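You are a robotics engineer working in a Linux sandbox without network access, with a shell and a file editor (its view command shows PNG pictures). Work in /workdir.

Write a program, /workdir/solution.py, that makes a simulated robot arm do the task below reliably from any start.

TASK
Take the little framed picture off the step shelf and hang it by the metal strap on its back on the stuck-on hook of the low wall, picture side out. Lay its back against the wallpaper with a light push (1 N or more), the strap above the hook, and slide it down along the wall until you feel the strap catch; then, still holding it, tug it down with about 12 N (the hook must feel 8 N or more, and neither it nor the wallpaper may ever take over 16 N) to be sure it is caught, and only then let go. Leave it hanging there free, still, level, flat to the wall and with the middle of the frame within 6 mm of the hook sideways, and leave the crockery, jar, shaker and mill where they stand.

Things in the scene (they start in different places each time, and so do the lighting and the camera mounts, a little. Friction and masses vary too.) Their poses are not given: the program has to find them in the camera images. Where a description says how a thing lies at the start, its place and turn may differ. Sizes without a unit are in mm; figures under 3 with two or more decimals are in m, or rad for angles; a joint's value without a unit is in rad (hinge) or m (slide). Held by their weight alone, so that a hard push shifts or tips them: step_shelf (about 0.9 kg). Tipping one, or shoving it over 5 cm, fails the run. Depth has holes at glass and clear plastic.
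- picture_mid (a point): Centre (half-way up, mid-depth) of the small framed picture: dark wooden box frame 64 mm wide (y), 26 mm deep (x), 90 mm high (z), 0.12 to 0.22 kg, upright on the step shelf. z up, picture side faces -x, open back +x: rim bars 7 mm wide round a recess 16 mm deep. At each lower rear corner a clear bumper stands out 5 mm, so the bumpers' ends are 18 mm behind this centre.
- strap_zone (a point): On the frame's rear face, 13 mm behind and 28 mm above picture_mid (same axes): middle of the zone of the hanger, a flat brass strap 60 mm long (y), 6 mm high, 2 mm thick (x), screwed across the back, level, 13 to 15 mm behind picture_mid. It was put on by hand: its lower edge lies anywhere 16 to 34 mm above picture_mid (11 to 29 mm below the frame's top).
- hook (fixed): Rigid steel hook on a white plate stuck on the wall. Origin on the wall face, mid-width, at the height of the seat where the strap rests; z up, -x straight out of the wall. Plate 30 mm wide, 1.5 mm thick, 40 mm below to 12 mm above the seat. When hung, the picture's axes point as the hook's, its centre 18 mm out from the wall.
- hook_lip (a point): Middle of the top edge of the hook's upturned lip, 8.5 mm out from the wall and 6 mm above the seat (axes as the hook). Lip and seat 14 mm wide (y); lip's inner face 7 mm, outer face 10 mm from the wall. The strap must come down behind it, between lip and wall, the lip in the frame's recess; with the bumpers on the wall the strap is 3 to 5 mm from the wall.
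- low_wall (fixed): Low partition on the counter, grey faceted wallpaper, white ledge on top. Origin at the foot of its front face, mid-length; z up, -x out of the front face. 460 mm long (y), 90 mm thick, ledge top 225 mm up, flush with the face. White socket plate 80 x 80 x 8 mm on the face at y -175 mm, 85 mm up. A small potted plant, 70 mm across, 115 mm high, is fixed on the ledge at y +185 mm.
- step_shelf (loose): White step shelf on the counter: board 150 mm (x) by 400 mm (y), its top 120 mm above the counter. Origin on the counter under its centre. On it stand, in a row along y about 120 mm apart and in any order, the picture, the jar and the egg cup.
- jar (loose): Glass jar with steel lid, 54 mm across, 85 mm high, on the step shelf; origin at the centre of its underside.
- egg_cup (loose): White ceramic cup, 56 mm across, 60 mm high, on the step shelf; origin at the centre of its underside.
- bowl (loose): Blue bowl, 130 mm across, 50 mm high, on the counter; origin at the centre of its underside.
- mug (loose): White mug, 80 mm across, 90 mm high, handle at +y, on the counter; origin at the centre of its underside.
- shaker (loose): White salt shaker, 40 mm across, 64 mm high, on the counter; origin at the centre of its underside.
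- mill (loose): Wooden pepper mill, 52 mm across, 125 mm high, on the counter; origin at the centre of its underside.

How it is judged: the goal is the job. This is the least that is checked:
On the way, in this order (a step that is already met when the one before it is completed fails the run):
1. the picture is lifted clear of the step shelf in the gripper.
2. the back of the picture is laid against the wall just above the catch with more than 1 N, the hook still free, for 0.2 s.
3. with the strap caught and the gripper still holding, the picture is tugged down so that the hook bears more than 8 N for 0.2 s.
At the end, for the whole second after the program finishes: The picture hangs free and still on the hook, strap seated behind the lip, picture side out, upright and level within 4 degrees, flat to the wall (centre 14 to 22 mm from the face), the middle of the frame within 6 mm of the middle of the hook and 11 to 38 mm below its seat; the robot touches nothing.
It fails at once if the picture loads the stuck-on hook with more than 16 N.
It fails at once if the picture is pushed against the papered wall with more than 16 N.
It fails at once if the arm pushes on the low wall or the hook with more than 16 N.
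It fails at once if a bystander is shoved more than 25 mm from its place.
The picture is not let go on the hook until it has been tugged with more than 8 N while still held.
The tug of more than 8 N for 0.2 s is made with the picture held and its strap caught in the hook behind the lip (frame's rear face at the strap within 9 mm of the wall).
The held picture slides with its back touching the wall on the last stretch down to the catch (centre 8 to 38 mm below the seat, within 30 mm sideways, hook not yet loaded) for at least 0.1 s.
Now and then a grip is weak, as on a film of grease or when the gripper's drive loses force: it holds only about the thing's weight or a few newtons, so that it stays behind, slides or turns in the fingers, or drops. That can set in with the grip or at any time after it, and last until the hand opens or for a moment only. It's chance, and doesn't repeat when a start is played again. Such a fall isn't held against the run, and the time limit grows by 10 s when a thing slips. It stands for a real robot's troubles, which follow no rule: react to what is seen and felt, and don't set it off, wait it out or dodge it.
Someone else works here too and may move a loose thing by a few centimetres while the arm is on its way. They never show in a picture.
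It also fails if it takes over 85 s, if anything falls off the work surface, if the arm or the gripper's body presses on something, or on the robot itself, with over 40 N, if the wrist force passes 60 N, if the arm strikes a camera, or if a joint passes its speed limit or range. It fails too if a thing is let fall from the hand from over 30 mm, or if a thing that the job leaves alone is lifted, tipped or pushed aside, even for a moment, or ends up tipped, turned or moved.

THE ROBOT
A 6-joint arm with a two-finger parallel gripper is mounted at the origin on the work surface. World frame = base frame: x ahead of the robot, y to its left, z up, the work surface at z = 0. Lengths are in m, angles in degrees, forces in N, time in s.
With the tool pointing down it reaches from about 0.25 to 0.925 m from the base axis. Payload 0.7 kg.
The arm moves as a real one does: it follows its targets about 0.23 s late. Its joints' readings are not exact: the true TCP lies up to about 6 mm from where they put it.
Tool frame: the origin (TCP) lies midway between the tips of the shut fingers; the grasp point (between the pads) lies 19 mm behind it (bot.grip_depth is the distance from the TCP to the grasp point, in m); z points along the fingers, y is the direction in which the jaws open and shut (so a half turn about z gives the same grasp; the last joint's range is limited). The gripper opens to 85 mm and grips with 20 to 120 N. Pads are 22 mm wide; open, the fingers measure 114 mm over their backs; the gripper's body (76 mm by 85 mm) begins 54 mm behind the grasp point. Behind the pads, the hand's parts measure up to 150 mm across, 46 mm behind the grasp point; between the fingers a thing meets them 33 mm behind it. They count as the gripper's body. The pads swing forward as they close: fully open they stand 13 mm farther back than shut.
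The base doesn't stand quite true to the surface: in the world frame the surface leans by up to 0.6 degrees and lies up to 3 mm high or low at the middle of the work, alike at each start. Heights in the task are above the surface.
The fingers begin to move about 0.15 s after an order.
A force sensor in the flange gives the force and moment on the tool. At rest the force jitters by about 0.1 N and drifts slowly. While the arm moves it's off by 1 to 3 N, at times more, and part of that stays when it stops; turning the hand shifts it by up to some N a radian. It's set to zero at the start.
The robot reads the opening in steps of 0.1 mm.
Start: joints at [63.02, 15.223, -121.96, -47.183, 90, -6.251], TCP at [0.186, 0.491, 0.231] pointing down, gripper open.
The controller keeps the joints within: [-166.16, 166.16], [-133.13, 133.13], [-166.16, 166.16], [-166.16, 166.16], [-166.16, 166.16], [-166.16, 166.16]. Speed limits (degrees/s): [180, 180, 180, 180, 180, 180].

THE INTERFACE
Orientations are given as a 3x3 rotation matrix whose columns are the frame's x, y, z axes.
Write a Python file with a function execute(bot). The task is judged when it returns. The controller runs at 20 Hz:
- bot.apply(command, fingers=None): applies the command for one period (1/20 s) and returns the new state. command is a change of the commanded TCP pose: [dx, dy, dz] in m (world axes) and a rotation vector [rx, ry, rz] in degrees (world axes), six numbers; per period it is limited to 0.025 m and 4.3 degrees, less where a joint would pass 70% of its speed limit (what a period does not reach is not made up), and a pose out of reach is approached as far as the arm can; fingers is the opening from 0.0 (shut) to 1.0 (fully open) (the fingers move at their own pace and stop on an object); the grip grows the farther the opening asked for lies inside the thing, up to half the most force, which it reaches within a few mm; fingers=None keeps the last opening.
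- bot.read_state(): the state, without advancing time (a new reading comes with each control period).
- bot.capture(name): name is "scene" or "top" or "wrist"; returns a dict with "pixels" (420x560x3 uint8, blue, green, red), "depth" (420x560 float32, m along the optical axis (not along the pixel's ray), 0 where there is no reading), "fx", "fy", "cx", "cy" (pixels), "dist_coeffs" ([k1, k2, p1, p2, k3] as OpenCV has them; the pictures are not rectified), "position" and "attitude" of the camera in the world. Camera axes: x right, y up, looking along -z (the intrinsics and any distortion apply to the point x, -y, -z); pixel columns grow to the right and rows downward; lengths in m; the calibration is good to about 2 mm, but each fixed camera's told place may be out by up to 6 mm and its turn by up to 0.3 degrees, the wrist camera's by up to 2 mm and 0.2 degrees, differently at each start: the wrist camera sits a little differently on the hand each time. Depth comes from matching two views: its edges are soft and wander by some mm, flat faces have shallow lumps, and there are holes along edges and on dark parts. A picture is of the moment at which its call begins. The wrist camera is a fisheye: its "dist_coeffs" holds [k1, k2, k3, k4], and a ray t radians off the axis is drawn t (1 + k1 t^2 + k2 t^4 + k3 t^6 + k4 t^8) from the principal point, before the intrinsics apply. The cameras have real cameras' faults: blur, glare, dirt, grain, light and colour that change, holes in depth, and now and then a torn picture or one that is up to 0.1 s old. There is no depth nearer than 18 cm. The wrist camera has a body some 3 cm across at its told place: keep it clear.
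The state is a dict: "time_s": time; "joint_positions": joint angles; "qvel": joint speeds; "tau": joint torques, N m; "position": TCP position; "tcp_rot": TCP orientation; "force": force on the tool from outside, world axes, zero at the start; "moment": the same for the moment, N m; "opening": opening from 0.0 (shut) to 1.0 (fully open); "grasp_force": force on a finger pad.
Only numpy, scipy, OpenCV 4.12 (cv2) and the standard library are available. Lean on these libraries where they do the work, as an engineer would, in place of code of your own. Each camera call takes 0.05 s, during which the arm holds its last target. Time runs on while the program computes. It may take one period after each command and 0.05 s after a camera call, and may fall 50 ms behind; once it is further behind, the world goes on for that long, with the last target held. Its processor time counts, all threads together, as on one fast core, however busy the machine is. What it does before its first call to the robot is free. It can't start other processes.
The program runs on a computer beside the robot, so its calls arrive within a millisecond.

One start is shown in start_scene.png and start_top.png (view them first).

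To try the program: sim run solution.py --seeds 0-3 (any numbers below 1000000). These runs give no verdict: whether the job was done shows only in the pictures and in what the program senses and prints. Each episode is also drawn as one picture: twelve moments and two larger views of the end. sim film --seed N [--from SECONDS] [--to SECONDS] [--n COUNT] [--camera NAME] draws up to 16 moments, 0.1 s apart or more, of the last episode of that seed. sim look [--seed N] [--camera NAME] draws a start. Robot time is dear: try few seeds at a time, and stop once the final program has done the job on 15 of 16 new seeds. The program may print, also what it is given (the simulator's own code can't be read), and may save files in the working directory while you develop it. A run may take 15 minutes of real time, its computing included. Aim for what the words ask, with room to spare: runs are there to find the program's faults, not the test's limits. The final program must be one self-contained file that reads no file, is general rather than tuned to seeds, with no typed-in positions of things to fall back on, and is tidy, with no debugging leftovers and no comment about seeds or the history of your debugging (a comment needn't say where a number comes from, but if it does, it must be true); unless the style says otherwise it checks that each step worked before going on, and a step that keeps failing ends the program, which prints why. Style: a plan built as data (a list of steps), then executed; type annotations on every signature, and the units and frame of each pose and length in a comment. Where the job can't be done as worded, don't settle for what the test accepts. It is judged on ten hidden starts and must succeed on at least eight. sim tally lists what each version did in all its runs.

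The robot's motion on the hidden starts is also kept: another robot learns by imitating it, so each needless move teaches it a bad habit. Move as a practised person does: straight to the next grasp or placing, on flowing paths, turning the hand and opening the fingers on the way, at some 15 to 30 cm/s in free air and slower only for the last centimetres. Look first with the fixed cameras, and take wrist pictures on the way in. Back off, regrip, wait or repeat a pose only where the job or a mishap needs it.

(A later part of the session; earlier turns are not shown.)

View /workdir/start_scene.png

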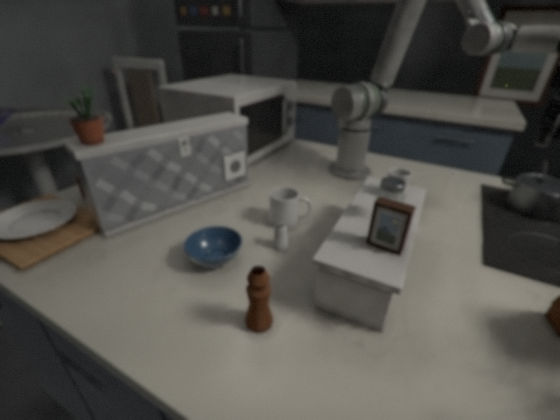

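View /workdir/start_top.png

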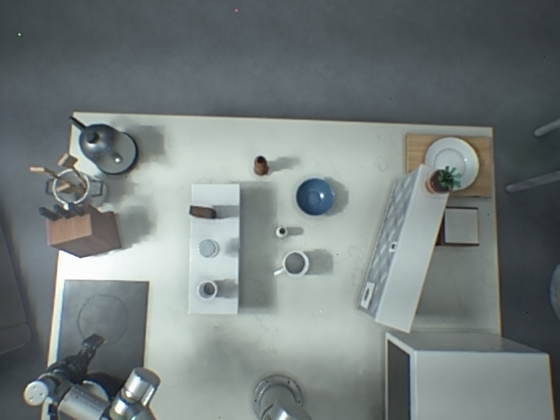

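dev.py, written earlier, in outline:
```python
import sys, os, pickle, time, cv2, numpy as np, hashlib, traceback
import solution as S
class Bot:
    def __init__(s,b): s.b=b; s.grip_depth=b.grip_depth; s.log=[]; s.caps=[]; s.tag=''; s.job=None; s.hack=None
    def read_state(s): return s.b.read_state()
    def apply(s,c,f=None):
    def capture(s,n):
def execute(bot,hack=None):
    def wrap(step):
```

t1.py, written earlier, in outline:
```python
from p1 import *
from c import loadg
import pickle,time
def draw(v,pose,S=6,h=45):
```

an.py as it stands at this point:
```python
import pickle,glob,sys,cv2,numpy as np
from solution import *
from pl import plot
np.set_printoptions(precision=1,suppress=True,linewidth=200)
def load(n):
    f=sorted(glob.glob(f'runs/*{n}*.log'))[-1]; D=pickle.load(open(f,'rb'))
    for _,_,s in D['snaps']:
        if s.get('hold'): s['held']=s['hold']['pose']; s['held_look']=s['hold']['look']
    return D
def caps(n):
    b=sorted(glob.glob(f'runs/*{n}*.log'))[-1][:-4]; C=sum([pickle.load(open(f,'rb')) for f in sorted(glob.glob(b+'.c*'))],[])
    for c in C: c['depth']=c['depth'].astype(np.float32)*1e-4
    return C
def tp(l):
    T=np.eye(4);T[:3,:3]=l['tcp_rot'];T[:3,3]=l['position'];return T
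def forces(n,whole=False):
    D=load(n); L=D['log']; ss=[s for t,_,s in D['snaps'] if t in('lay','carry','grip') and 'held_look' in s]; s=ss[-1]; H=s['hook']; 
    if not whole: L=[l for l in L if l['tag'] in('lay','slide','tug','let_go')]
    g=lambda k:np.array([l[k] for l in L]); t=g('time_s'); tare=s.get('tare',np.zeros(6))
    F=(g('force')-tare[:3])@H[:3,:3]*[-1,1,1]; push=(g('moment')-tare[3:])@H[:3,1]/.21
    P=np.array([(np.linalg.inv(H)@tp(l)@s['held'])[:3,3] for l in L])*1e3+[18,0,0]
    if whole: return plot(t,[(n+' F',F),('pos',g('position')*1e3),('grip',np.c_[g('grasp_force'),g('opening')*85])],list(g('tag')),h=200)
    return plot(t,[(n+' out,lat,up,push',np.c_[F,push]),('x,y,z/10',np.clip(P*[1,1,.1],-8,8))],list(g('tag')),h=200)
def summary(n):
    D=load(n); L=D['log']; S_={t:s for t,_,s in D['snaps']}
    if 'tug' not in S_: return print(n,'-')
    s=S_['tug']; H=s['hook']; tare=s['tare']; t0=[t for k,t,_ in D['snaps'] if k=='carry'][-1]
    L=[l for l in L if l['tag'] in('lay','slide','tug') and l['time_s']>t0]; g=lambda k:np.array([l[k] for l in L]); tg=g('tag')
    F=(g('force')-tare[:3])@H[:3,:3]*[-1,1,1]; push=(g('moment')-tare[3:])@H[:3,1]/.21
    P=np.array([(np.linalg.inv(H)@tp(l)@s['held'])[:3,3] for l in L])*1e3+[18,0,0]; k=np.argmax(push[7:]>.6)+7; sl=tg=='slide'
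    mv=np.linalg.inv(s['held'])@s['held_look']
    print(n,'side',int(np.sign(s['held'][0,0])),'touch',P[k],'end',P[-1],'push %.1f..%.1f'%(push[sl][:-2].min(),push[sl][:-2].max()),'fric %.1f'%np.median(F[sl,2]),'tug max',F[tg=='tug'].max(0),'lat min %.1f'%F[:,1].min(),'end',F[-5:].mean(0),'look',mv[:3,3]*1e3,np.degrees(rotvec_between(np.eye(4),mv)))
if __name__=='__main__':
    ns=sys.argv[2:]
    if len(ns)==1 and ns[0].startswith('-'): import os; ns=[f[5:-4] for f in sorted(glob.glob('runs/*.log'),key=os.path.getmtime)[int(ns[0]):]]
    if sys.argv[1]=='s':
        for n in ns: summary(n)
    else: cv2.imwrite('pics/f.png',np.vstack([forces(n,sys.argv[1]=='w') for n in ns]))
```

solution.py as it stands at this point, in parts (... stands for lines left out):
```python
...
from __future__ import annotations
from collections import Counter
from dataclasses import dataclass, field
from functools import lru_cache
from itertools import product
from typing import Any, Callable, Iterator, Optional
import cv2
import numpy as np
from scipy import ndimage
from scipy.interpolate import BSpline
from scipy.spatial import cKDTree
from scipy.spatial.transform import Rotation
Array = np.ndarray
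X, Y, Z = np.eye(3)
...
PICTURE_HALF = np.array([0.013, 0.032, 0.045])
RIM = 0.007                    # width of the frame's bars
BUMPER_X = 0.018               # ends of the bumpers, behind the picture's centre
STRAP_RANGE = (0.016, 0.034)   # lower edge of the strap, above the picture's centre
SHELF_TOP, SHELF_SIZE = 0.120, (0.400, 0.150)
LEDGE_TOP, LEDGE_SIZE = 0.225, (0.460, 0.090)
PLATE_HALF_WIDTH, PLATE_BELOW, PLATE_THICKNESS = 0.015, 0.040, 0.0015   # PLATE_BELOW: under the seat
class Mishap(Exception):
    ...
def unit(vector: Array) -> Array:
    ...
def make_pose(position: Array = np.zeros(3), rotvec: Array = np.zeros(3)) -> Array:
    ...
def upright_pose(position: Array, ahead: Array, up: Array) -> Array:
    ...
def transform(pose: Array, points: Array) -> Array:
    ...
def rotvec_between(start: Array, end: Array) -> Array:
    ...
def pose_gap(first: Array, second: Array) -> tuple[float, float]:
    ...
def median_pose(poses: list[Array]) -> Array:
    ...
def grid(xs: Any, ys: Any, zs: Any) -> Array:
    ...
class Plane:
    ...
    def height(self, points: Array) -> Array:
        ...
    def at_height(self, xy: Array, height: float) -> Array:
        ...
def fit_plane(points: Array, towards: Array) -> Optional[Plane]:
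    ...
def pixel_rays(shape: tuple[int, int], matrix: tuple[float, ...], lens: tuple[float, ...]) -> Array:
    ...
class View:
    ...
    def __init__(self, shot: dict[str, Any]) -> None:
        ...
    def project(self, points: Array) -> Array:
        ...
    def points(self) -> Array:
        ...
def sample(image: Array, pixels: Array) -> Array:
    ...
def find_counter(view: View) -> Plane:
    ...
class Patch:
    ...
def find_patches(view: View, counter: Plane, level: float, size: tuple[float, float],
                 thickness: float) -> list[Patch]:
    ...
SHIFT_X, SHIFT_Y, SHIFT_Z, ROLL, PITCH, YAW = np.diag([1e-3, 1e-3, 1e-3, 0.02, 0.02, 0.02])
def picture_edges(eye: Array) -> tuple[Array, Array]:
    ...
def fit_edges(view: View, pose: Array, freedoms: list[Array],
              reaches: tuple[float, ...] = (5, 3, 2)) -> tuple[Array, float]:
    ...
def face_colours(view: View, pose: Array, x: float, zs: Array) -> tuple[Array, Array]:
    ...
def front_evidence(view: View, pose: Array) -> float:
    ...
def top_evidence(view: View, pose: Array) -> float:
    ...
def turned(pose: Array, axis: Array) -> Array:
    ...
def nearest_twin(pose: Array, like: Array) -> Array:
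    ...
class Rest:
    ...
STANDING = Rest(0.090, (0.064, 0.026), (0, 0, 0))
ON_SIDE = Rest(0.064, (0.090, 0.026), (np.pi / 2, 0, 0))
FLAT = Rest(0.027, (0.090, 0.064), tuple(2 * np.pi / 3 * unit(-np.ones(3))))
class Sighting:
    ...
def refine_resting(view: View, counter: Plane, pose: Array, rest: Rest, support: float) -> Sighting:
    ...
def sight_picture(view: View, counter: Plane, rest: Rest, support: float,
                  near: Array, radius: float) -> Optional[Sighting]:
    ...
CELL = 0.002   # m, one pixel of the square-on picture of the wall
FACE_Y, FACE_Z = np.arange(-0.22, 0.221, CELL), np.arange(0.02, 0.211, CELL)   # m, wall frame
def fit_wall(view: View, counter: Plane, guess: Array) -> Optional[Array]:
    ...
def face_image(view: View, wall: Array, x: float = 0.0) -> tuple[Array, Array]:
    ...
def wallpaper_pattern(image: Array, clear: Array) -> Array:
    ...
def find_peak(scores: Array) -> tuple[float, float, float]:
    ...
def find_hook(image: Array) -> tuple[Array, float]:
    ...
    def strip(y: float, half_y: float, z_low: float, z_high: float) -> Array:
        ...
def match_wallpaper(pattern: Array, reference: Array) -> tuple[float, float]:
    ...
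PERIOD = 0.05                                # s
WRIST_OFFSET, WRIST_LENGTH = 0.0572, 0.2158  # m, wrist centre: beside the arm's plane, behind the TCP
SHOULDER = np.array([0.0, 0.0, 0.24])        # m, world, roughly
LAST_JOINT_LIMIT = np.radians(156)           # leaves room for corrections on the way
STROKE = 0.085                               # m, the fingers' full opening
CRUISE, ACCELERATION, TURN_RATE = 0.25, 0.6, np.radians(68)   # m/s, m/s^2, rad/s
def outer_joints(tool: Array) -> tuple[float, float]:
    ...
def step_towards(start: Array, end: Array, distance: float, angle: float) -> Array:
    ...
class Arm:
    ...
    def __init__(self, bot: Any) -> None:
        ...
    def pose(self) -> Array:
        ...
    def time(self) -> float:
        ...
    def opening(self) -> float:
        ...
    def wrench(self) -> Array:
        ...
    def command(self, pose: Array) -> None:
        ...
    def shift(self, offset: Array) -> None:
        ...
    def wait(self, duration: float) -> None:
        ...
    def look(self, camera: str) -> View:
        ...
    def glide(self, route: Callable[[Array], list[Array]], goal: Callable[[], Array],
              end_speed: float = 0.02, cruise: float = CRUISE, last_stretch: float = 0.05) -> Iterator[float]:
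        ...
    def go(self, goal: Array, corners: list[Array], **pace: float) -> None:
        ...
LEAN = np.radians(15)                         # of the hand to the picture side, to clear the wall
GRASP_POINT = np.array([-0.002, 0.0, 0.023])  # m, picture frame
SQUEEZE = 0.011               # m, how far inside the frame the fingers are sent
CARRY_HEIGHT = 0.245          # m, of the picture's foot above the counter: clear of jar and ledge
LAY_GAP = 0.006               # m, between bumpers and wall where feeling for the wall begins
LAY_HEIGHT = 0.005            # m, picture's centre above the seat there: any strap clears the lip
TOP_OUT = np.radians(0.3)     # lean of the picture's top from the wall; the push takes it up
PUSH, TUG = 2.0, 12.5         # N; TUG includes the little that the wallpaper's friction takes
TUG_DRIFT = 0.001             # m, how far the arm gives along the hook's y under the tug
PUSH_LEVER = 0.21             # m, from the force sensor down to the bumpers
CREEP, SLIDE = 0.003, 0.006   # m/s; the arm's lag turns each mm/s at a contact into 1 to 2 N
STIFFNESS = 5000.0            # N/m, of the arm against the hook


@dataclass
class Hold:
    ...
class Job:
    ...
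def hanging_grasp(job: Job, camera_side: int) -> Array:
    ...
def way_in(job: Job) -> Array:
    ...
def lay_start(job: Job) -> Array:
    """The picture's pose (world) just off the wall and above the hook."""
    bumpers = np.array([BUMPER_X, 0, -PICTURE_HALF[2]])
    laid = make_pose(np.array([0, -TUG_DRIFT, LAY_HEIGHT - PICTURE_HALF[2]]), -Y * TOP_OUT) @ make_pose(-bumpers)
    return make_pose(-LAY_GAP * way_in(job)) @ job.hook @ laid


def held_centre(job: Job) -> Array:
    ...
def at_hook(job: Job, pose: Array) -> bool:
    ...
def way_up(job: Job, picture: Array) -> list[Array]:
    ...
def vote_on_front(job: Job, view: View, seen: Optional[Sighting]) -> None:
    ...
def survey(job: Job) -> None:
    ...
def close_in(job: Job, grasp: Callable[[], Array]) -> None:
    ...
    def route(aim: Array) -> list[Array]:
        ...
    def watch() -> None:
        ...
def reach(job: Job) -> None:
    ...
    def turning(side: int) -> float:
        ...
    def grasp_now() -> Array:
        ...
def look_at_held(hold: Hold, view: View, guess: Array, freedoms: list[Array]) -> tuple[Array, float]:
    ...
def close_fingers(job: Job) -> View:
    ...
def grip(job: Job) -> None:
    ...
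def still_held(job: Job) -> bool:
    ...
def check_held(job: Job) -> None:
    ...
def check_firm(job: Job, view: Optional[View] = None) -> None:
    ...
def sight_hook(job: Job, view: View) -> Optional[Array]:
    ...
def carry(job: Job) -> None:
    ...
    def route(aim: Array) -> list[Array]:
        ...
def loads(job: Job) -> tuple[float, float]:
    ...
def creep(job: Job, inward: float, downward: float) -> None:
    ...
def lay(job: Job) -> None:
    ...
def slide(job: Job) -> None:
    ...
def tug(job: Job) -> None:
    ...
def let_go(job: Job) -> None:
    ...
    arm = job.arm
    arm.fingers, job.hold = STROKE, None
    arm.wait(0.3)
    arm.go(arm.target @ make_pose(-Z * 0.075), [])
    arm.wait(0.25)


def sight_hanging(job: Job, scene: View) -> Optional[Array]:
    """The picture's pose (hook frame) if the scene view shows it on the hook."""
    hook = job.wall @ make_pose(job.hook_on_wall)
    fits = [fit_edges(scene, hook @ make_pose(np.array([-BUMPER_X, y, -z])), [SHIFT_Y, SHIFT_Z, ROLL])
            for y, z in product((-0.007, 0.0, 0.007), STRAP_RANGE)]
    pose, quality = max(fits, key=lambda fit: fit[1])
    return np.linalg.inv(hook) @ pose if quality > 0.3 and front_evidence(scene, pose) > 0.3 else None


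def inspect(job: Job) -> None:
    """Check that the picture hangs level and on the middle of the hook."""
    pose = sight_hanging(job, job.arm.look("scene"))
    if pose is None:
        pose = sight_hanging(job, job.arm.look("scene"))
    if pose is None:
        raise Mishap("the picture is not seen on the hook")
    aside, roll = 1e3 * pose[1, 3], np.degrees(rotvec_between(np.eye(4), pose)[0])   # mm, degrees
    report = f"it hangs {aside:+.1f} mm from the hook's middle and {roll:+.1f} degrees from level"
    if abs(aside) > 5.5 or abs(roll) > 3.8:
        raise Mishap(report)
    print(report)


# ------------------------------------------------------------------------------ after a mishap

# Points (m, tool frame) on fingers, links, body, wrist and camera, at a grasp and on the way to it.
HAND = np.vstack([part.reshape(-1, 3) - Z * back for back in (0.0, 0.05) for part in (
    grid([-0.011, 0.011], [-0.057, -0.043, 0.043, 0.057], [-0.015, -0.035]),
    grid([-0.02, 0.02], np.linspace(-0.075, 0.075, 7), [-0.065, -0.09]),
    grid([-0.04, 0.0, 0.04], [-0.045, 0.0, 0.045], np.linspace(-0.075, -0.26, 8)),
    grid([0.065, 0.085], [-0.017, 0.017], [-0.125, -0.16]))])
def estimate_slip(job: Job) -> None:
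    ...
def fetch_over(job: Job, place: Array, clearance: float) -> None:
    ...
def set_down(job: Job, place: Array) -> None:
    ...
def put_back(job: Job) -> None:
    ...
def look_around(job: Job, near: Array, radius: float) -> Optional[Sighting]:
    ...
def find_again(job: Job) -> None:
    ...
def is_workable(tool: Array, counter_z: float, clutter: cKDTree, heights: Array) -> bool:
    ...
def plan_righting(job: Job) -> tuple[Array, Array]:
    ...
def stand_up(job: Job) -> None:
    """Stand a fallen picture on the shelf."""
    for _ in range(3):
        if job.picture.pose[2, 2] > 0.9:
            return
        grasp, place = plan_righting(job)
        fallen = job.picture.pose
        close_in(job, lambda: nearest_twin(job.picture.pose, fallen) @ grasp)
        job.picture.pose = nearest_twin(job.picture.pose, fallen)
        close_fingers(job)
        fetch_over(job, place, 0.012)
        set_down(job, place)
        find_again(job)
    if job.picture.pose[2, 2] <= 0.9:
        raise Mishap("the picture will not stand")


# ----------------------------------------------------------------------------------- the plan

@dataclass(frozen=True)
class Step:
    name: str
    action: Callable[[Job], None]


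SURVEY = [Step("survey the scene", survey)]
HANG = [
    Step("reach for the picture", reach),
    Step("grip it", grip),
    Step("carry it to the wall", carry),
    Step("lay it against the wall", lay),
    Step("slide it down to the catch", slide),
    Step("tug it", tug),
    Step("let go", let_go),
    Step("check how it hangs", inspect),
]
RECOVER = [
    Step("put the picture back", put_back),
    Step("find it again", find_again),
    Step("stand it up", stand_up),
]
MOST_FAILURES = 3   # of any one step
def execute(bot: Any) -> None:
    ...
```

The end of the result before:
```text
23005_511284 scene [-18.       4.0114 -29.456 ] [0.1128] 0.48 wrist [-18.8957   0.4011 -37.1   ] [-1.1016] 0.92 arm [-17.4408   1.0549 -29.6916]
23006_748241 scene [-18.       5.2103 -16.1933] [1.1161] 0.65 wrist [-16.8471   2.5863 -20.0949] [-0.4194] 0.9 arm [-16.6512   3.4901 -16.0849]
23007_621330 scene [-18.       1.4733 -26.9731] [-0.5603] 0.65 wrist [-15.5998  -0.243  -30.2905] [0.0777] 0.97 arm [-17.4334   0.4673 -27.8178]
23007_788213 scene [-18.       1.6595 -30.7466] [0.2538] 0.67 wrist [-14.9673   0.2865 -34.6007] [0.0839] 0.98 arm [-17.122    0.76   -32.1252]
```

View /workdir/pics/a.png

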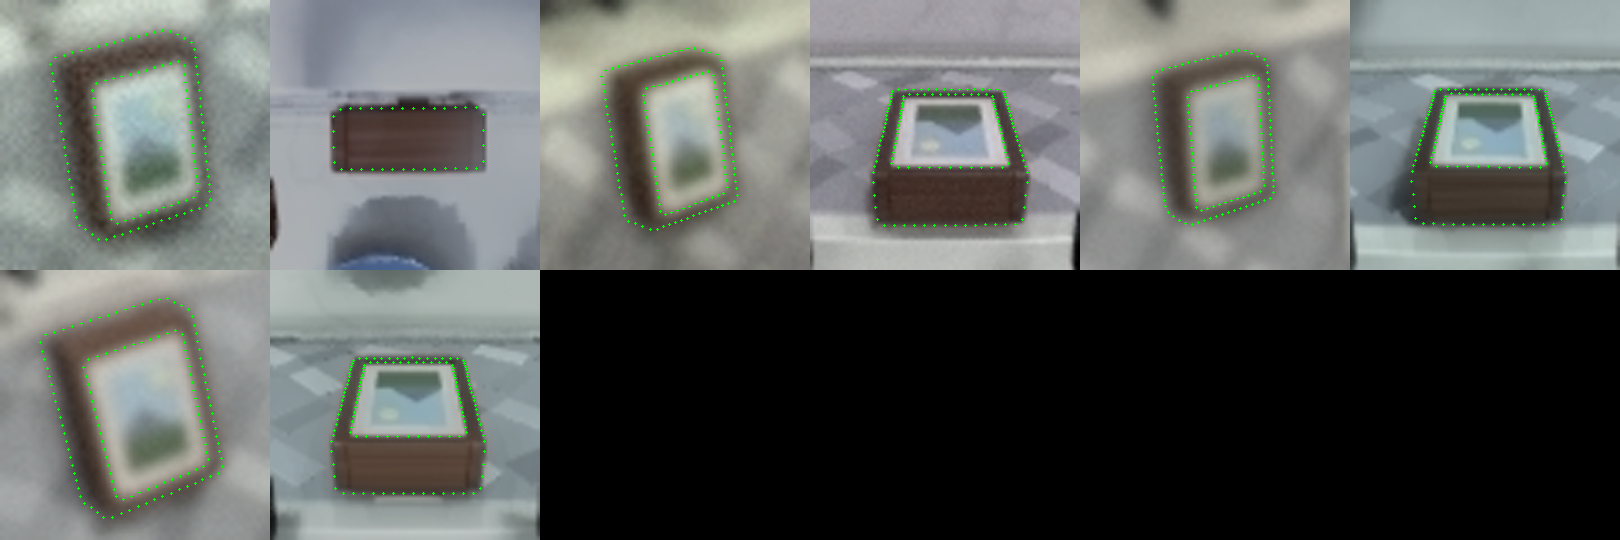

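```bash
cd /workdir; cat > t9.py <<'E'
from an import *
import os
for n in [f[5:-4] for f in sorted(glob.glob('runs/*.log'),key=os.path.getmtime)[int(sys.argv[1]):]]:
    D=load(n); s=[s for k,t,s in D['snaps'] if k=='carry']
    if not s or 'held' not in s[0] or s[0]['held'][0,0]<0: continue
    j=Job(None); j.__dict__.update(s[0]); o=[]
    for c in [c for c in caps(n) if c['tag']=='carry'][-7:-2]:
        v=View(c); h=sight_hook(j,v)
        if h is None: continue
        d,k=find_hook(face_image(v,h@make_pose(-j.hook_on_wall),-.0015)[0]); o.append((d-j.hook_on_wall)[1:]*1e3)
    print(n,np.array(o).T.round(1).tolist())
E
python3 t9.py -16
python3 - <<'E'
s=open('p4.py').read()
s=s.replace("np.array([0, -TUG_DRIFT, LAY","np.array([0, 0, LAY").replace("TUG_DRIFT = 0.001             # m, how far the arm gives along the hook's y under the tug\n","")
a=s.index('def sight_hanging'); b=s.index('    aside, roll')
s=s[:a]+'''def sight_hanging(job: Job, scene: View) -> Optional[Array]:
    """The picture's pose (hook frame) if the scene view shows it on the hook."""
    hook = job.wall @ make_pose(job.hook_on_wall)
    fits = [fit_edges(scene, hook @ make_pose(np.array([-BUMPER_X, y, -z])), [SHIFT_Y, SHIFT_Z, ROLL])
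            for y, z in product((-0.007, 0.0, 0.007), STRAP_RANGE)]
    pose, quality = max(fits, key=lambda fit: fit[1])
    return np.linalg.inv(hook) @ pose if quality > 0.3 and front_evidence(scene, pose) > 0.3 else None


def hang_up(job: Job) -> None:
    """Leave the picture to the hook."""
    job.picture = Sighting(job.arm.pose @ job.hold.pose, STANDING, 0.0, 1.0)
    let_go(job)


def inspect(job: Job) -> None:
    """Check that the picture hangs level and on the middle of the hook."""
    pose, quality = fit_edges(job.arm.look("wrist"), job.picture.pose, [SHIFT_X, SHIFT_Y, SHIFT_Z, ROLL])
    pose = np.linalg.inv(job.hook) @ pose
    if quality < 0.6 or pose[2, 3] < -0.05 or abs(rotvec_between(np.eye(4), pose)[0]) > np.radians(3):
        pose = sight_hanging(job, job.arm.look("scene"))     # blurred, but it sees the whole face
    if pose is None:
        raise Mishap("the picture is not seen on the hook")
'''+s[b:]
s=s.replace('Step("let go", let_go)','Step("let go", hang_up)')
open('p4.py','w').write(s)
E
sed -i "s/'let_go'/'hang_up'/" an.py; cat p1.py p2.py p3.py p4.py > solution.py
cat > dev_fault.py <<'E'
import sys,json; sys.path.insert(0,'/workdir')
import dev, solution as S, numpy as np
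cfg=json.load(open('/workdir/fault.json'))
def execute(bot):
    st={'n':0,'k':0}; rng=np.random.default_rng(int(bot.capture('top')['position'][0]*1e6))
    kind=cfg['kind']; tag=cfg.get('tag','carry'); at=int(rng.integers(*cfg['at']))
    if kind=='slack':
        ap=bot.apply
        class W:
            grip_depth=bot.grip_depth; read_state=staticmethod(bot.read_state); capture=staticmethod(bot.capture)
            def apply(s,c,f):
                r=dict(ap(c,f))
                if st['n']>at and st['k']==0:
                    r['grasp_force']*=.6
                    if f>.99: st['k']=1
                return r
        b=W()
    else: b=bot
    def hack(B,f):
        if B.tag==tag: st['n']+=1
        if kind=='drop' and st['n']>at and st['k']<cfg['len']: st['k']+=1; return .8
        return f
    dev.execute(b,hack)
E
echo '{"kind":"drop","at":[18,42],"len":8}' > fault.json; sim run dev_fault.py --seeds 14-17 | grep -v drawn
```

```text
22539_428242 [[-0.5, -1.2, -1.2, -1.5, -1.9], [1.2, 1.5, 1.6, 1.2, 1.5]]
22542_610140 [[0.9, -0.0, -0.0], [-1.9, -0.7, -0.3]]
22543_541406 [[-0.4, -0.6, -0.5, -0.6, -0.9], [0.8, 0.6, 1.4, 0.6, 0.7]]
22678_814095 [[0.6, 0.3, -0.0, 0.2, 0.2], [0.7, 1.0, 1.0, 1.3, 0.9]]
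22682_453119 [[0.6, 0.2, 0.2, 0.0, -0.6], [-1.4, -1.2, -0.7, -1.2, -1.5]]
22721_806166 [[1.1, 0.4, -0.0, -0.2, 0.2], [-1.0, 0.3, -0.6, -0.5, -0.8]]
22727_507163 [[-251.0, -253.7, -194.3, -195.7, -0.6], [7.2, -70.0, -68.3, -69.4, 0.5]]
23005_511284 [[0.9, 0.3, 0.3, 0.4], [3.9, 3.1, 2.1, 1.2]]
seed 14: stopped at 20.72 s: the arm or the gripper's body pressed on something with over 40 N (gripper body on picture_c0) (20.72 s, 0.19 s of it while the program computed)
  peaks (forces smoothed over 0.04 s; joint_speed as a share of its limit): {'wrist_N': 16.92, 'joint_speed': 0.55}
  printed:
    Traceback (most recent call last):
      File "/workdir/dev.py", line 18, in act
        try: step.action(job)
             ~~~~~~~~~~~^^^^^
      File "/workdir/solution.py", line 802, in grip
        view = close_fingers(job)
      File "/workdir/solution.py", line 792, in close_fingers
        arm.wait(0.25 if width > 0.05 else 0.6)
        ~~~~~~~~^^^^^^^^^^^^^^^^^^^^^^^^^^^^^^^
      File "/workdir/solution.py", line 524, in wait
        self.command(self.target)
        ~~~~~~~~~~~~^^^^^^^^^^^^^
      File "/workdir/solution.py", line 516, in command
        self.state, self.target = self.bot.apply(change, self.fingers / STROKE), pose
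                                  ~~~~~~~~~~~~~~^^^^^^^^^^^^^^^^^^^^^^^^^^^^^^^
      File "/workdir/dev.py", line 10, in apply
        st=s.b.apply(c,f); s.log.append(dict(st,tag=s.tag,target=s.job.arm.target if s.job else None,f=f)); return st
    Over: ended
    
    During handling of the above exception, another exception occurred:
    
    Traceback (most recent call last):
      File "/workdir/dev.py", line 26, in execute
        try: S.execute(B)
             ~~~~~~~~~^^^
      File "/workdir/solution.py", line 1195, in execute
        step.action(job)
        ~~~~~~~~~~~^^^^^
      File "/workdir/dev.py", line 20, in act
        notes.append(f'{B.tag} {bot.read_state()["time_s"]-t:.1f}')
                                ~~~~~~~~~~~~~~^^
    Over: closed
    could not carry it to the wall at 6.3 s: the grip has gone slack
    RUN 23150_748241 survey 0.2 | reach 3.2 | grip 0.5 | carry 2.4 | put_back 0.4 | find_again 1.5 | stand_up 10.5 | reach 1.7
    Exception ignored in: <_io.TextIOWrapper mode='rw' encoding='UTF-8'>
    Traceback (most recent call last):
    BrokenPipeError: [Errno 32] Broken pipe
seed 15: ran (10.76 s, 0.16 s of it while the program computed)
  peaks (forces smoothed over 0.04 s; joint_speed as a share of its limit): {'wrist_N': 6.77, 'joint_speed': 0.33}
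  printed:
    could not carry it to the wall at 6.3 s: the picture has moved in the fingers
    could not stand it up at 8.2 s: there is no room for the hand where the picture lies
    could not stand it up at 8.7 s: there is no room for the hand where the picture lies
    could not stand it up at 9.2 s: there is no room for the hand where the picture lies
    giving up: failed 3 times to stand it up
    RUN 23127_511284 survey 0.2 | reach 3.2 | grip 0.5 | carry 2.5 | put_back 0.4 | find_again 1.5 | stand_up 0.0 | put_back 0.4 | find_again 0.1 | stand_up 0.0 | put_back 0.4 | find_again 0.1 | stand_up 0.1
seed 16: ran (17.3 s)
  peaks (forces smoothed over 0.04 s; joint_speed as a share of its limit): {'wrist_N': 14.43, 'joint_speed': 0.48}
  printed:
    it hangs +0.3 mm from the hook's middle and +0.1 degrees from level
    RUN 23131_532030 survey 0.1 | reach 3.3 | grip 0.4 | carry 2.4 | lay 2.7 | slide 4.4 | tug 1.1 | hang_up 1.4 | inspect 0.0
seed 17: stopped at 11.76 s: the arm or the gripper's body pressed on something with over 40 N (arm forearm on low_wall_c0) (11.76 s)
  peaks (forces smoothed over 0.04 s; joint_speed as a share of its limit): {'wrist_N': 6.84, 'joint_speed': 0.57}
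  printed:
    Traceback (most recent call last):
      File "/workdir/dev.py", line 18, in act
        try: step.action(job)
             ~~~~~~~~~~~^^^^^
      File "/workdir/solution.py", line 1150, in stand_up
        close_in(job, lambda: nearest_twin(job.picture.pose, fallen) @ grasp)
        ~~~~~~~~^^^^^^^^^^^^^^^^^^^^^^^^^^^^^^^^^^^^^^^^^^^^^^^^^^^^^^^^^^^^^
      File "/workdir/solution.py", line 753, in close_in
        arm.wait(0.2)
        ~~~~~~~~^^^^^
      File "/workdir/solution.py", line 524, in wait
        self.command(self.target)
        ~~~~~~~~~~~~^^^^^^^^^^^^^
      File "/workdir/solution.py", line 516, in command
        self.state, self.target = self.bot.apply(change, self.fingers / STROKE), pose
                                  ~~~~~~~~~~~~~~^^^^^^^^^^^^^^^^^^^^^^^^^^^^^^^
      File "/workdir/dev.py", line 10, in apply
        st=s.b.apply(c,f); s.log.append(dict(st,tag=s.tag,target=s.job.arm.target if s.job else None,f=f)); return st
    Over: ended
    
    During handling of the above exception, another exception occurred:
    
    Traceback (most recent call last):
      File "/workdir/dev.py", line 26, in execute
        try: S.execute(B)
             ~~~~~~~~~^^^
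      File "/workdir/solution.py", line 1195, in execute
        step.action(job)
        ~~~~~~~~~~~^^^^^
      File "/workdir/dev.py", line 20, in act
        notes.append(f'{B.tag} {bot.read_state()["time_s"]-t:.1f}')
                                ~~~~~~~~~~~~~~^^
    Over: closed
    could not carry it to the wall at 7.3 s: the grip has gone slack
    RUN 23136_816363 survey 0.1 | reach 3.6 | grip 0.5 | carry 3.0 | put_back 0.4 | find_again 1.5
    Exception ignored in: <_io.TextIOWrapper mode='rw' encoding='UTF-8'>
    Traceback (most recent call last):
    BrokenPipeError: [Errno 32] Broken pipe
4 run
```

```bash
cd /workdir; sim film --seed 14 --from 5.5 --to 20.7 --n 16; sim film --seed 17 --from 6.5 --to 11.7 --n 8; cat > t10.py <<'E'
from an import *
from t1 import draw,tile
np.set_printoptions(precision=3)
ims=[]
for n in sys.argv[1:]:
    D=load(n); C=caps(n); print(n)
    for k,t,s in D['snaps']:
        if k in('find_again','stand_up','reach'):
            p=s['picture']; print(' ',k,round(t,1),p['pose'][:3,3],'x',p['pose'][:3,0],'z',p['pose'][:3,2],p['support'],p['rest'].height,round(p['quality'],2),round(s['front_votes'],2))
        if k=='find_again' and len(ims)<6*(sys.argv.index(n)):
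            for c in [c for c in C if c['state']['time_s']<=t][-3:]: ims.append(draw(View(c),p['pose'],h=50))
cv2.imwrite('pics/a.png',tile(ims,6))
E
python3 t10.py 23150_748 23127_511 23136_816
```

View /workdir/pics/a.png

```text
picture: /workdir/pics/part_0_14.png
picture: /workdir/pics/part_1_17.png
23150_748
  reach 3.4 [0.594 0.253 0.162] x [-0.977  0.212  0.019] z [ 0.019 -0.003  1.   ] 0.12 0.09 0.78 6.87
  find_again 8.2 [ 0.529 -0.236  0.01 ] x [-0.024  0.006 -1.   ] z [ 0.988 -0.152 -0.025] 0.0 0.027 0.92 1.0
  stand_up 18.7 [0.583 0.277 0.16 ] x [ 0.954  0.298 -0.019] z [0.018 0.007 1.   ] 0.12 0.09 0.86 1.73
  reach 20.4 [0.581 0.277 0.161] x [ 0.954  0.299 -0.019] z [0.019 0.003 1.   ] 0.12 0.09 0.86 5.25
23127_511
  reach 3.4 [0.492 0.204 0.164] x [ 0.597 -0.802 -0.013] z [ 0.022 -0.     1.   ] 0.12 0.09 0.87 6.2
  find_again 8.2 [ 0.503 -0.142  0.031] x [0.375 0.927 0.   ] z [-0.927  0.374  0.021] 0.0 0.064 0.69 0.0
  stand_up 8.2 [ 0.503 -0.142  0.031] x [0.375 0.927 0.   ] z [-0.927  0.374  0.021] 0.0 0.064 0.69 0.0
  find_again 8.7 [ 0.503 -0.142  0.031] x [ 0.382  0.924 -0.   ] z [-0.924  0.382  0.021] 0.0 0.064 0.71 0.0
  stand_up 8.7 [ 0.503 -0.142  0.031] x [ 0.382  0.924 -0.   ] z [-0.924  0.382  0.021] 0.0 0.064 0.71 0.0
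  find_again 9.2 [ 0.503 -0.141  0.031] x [ 0.381  0.925 -0.   ] z [-0.924  0.381  0.021] 0.0 0.064 0.73 0.0
  stand_up 9.2 [ 0.503 -0.141  0.031] x [ 0.381  0.925 -0.   ] z [-0.924  0.381  0.021] 0.0 0.064 0.73 0.0
23136_816
  reach 3.8 [0.588 0.082 0.163] x [ 0.169  0.986 -0.002] z [ 0.017 -0.001  1.   ] 0.12 0.09 0.69 3.94
  find_again 9.2 [ 0.592 -0.081  0.03 ] x [-0.077  0.997  0.006] z [-0.997 -0.077  0.023] 0.0 0.064 0.57 0.0
```

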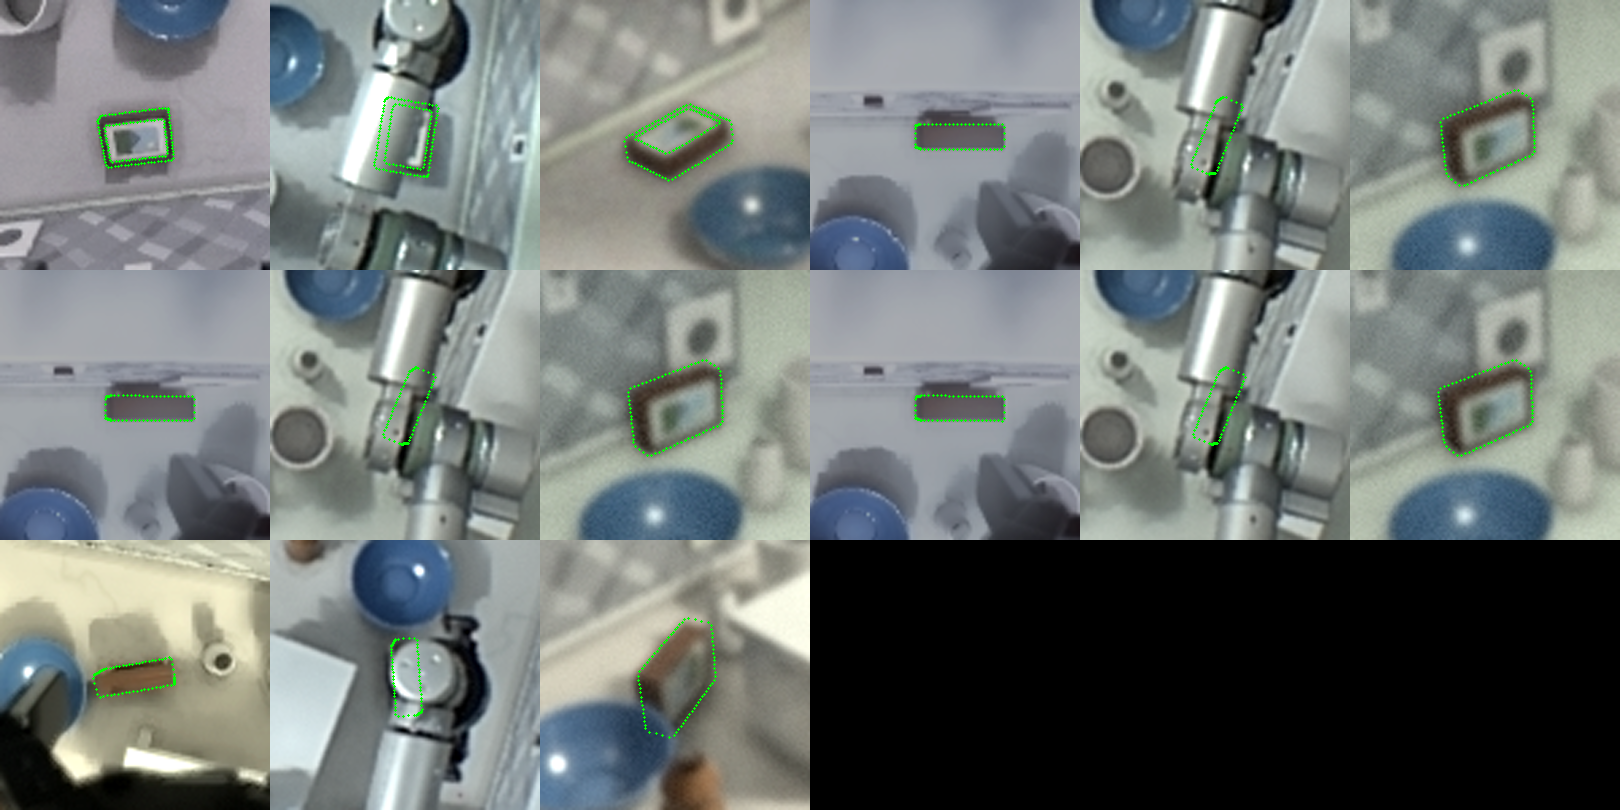

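View /workdir/pics/part_0_14.png

View /workdir/pics/part_1_17.png

```bash
cd /workdir; python3 - <<'E'
from an import *
from t1 import draw,tile
np.set_printoptions(precision=3)
D=load('23150_748'); C=caps('23150_748')
for l in D['log'][-12:]: print(l['tag'],round(l['time_s'],2),l['position'],round(l['opening']*85,1),l['grasp_force'],l['force'])
p=[s for k,t,s in D['snaps'] if k=='reach'][-1]['picture']['pose']; print(np.linalg.inv(p)@tp(D['log'][-1]))
cv2.imwrite('pics/a.png',tile([draw(View(c),p,h=70) for c in C[-12:]],6))
for l in load('23136_816')['log'][-40::8]: print(l['joint_positions'],l['position'],l['tcp_rot'][:,2])
E
```

View /workdir/pics/a.png

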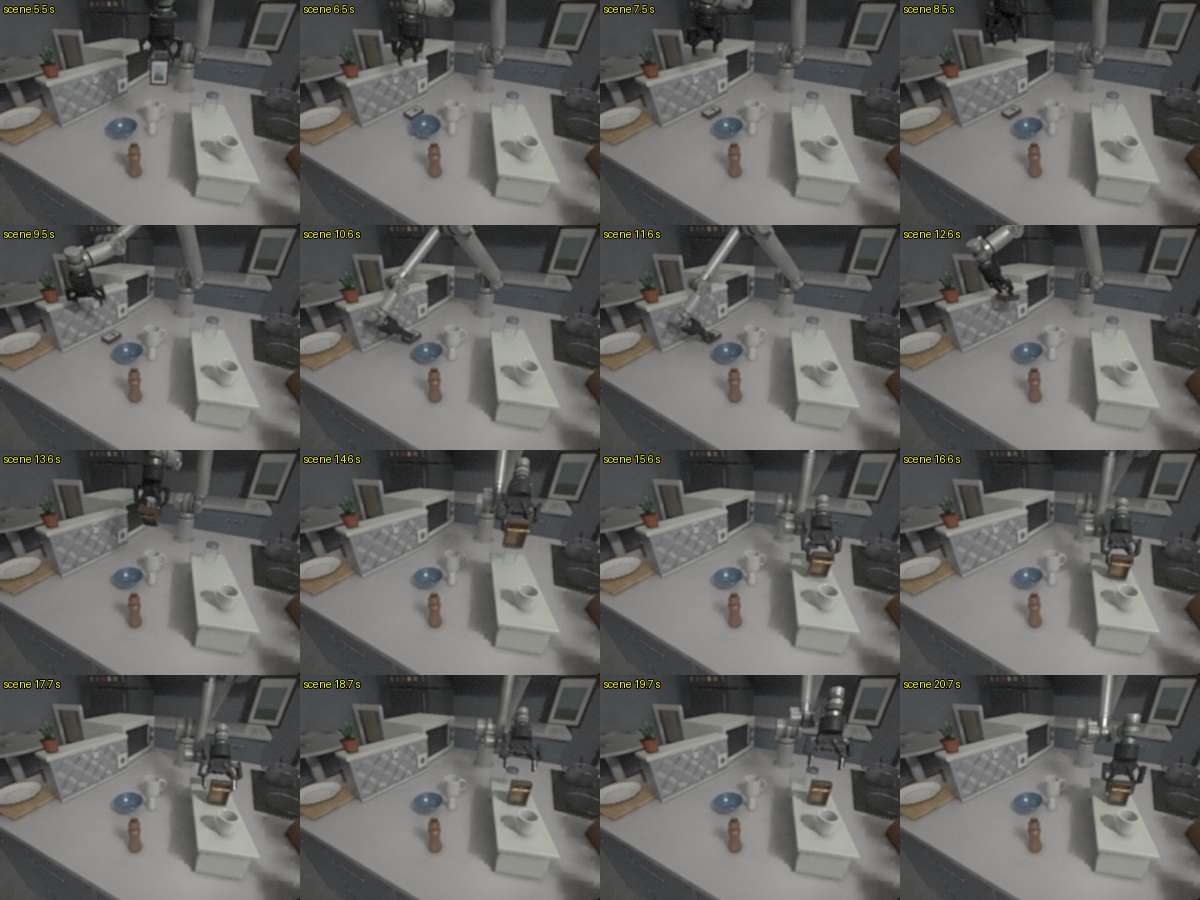

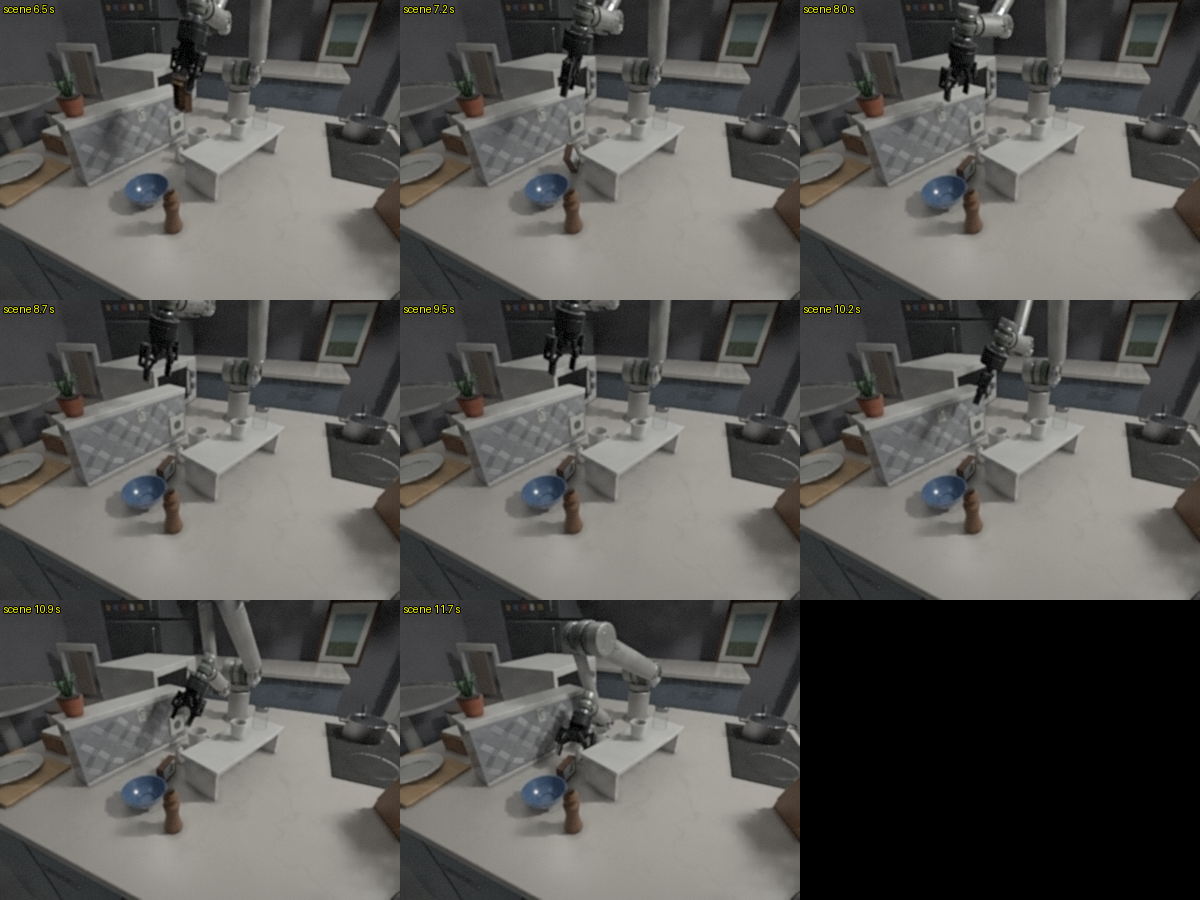

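```text
reach 20.09 [0.575 0.279 0.17 ] 85.0 0.0 [-0.06   0.969 -0.302]
reach 20.14 [0.577 0.279 0.165] 85.0 0.0 [-0.481  1.093  0.005]
reach 20.19 [0.578 0.278 0.161] 85.0 0.0 [ 0.155  0.735 -0.461]
reach 20.24 [0.579 0.278 0.158] 85.0 0.0 [ 0.316  0.206 -0.259]
reach 20.29 [0.58  0.278 0.155] 85.0 0.0 [ 0.052  0.484 -1.008]
reach 20.34 [0.581 0.278 0.154] 85.0 0.0 [-0.095  0.13  -0.68 ]
grip 20.44 [0.582 0.277 0.152] 85.0 0.0 [-0.304  0.552  0.01 ]
grip 20.49 [0.582 0.277 0.152] 85.0 0.0 [-0.51   0.58  -0.046]
grip 20.54 [0.582 0.277 0.152] 85.0 0.0 [-0.316  0.609  0.156]
grip 20.59 [0.582 0.277 0.152] 79.4 0.0 [-0.003  0.719  0.125]
grip 20.64 [0.582 0.277 0.152] 72.8 0.0 [-0.248  0.729  0.157]
grip 20.69 [0.582 0.277 0.151] 65.9 0.0 [-0.691 -0.703  2.29 ]
[[ 0.952  0.     0.307  0.002]
 [ 0.002 -1.    -0.004  0.   ]
 [ 0.307  0.004 -0.952 -0.01 ]
 [ 0.     0.     0.     1.   ]]
[ -11.519   11.507 -109.871  -32.049   74.244   83.78 ] [ 0.544 -0.112  0.321] [-0.043 -0.268 -0.962]
[  -9.656    8.567 -121.816  -43.306   72.652   79.011] [ 0.5   -0.092  0.29 ] [-0.002 -0.302 -0.953]
[  -8.336   21.962 -139.403  -88.867   70.312   47.823] [ 0.495 -0.088  0.213] [ 0.231 -0.374 -0.898]
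[ -12.487   47.043 -147.195 -138.871   82.515   12.129] [ 0.506 -0.082  0.154] [ 0.522 -0.249 -0.816]
[ -18.827   65.758 -137.093 -153.736  102.56   -13.224] [ 0.555 -0.079  0.077] [ 0.675 -0.    -0.738]
```

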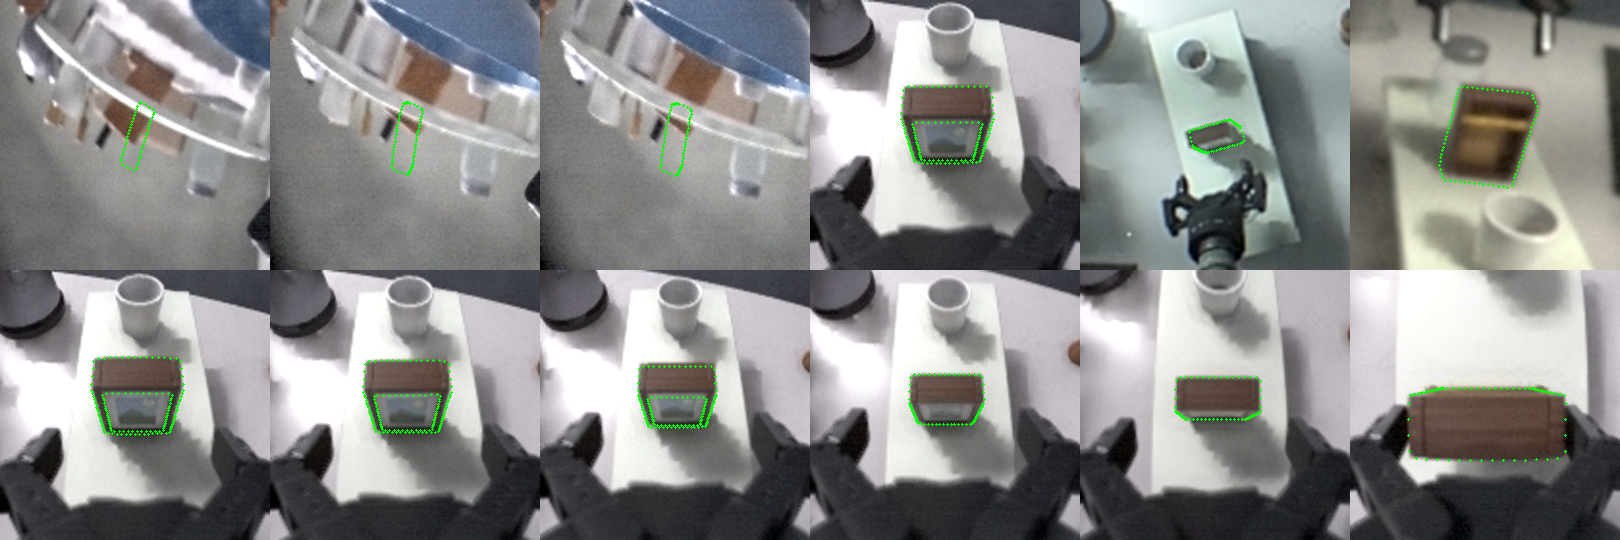

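```bash
cd /workdir; python3 - <<'E'
from an import *
from scipy.optimize import least_squares
np.set_printoptions(precision=5)
L=sum([load(n)['log'][::7] for n in ('23150_748','23136_816','541406')],[])
q=np.radians([l['joint_positions'] for l in L]); W=np.array([l['position']-.2158*l['tcp_rot'][:,2] for l in L]); Zt=np.array([l['tcp_rot'][:,2] for l in L])
rad=np.c_[np.cos(q[:,0]),np.sin(q[:,0]),0*q[:,0]]; ac=np.c_[-np.sin(q[:,0]),np.cos(q[:,0]),0*q[:,0]]
r=(W*rad).sum(1); z=W[:,2]; ax5=np.cross(ac,Zt); ax5/=np.linalg.norm(ax5,axis=1)[:,None]; ph=np.arctan2((ax5*rad).sum(1),ax5[:,2])
print(np.degrees(np.c_[ph,q[:,1],q[:,2],q[:,3],q[:,1]-q[:,2]+q[:,3],q[:,4],np.arccos((ac*Zt).sum(1))])[::12])
A=[q[:,1],q[:,1]-q[:,2],q[:,1]-q[:,2]+q[:,3]]
M=np.vstack([np.c_[np.ones(len(r)),0*r,*[f for a in A for f in (np.sin(a),np.cos(a))]],np.c_[0*r,np.ones(len(r)),*[f for a in A for f in (np.cos(a),-np.sin(a))]]])
x=np.linalg.lstsq(M,np.r_[r,z])[0]; print(x,abs(M@x-np.r_[r,z]).max())
E
```

```text
[[ -89.92331   15.25242 -121.98649  -47.16222   90.07669   90.00093   89.99907]
 [ -74.14379   22.85799  -89.74197   -6.74374  105.85621   88.22426   91.77574]
 [ -46.29516   53.48987  -73.00748    7.20749  133.70484   77.6883   102.3117 ]
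 [-129.67537   30.54636 -127.44684 -107.66856   50.32463   88.03082   91.96918]
 [-133.38475   37.94903 -135.2086  -126.54238   46.61525   86.52387   93.47613]
 [ -91.35233   26.82996 -116.38016  -54.56245   88.64767  104.91742   75.08258]
 [ -90.47868   14.8866  -113.25294  -38.61822   89.52132   74.25734  105.74266]
 [ -95.90712   15.65488 -109.87601  -41.43801   84.09288   84.39774   95.60226]
 [ -89.60903   16.45521 -126.93775  -53.00199   90.39097   74.02127  105.97873]
 [ -90.55284   19.95551 -129.03892  -59.54727   89.44716   73.97253  106.02747]
 [ -90.5618    22.89196 -130.37759  -63.83135   89.4382    73.98273  106.01727]]
[0.      0.25478 0.46068 0.      0.34379 0.      0.16724 0.00001] 5.814163004935757e-07
```

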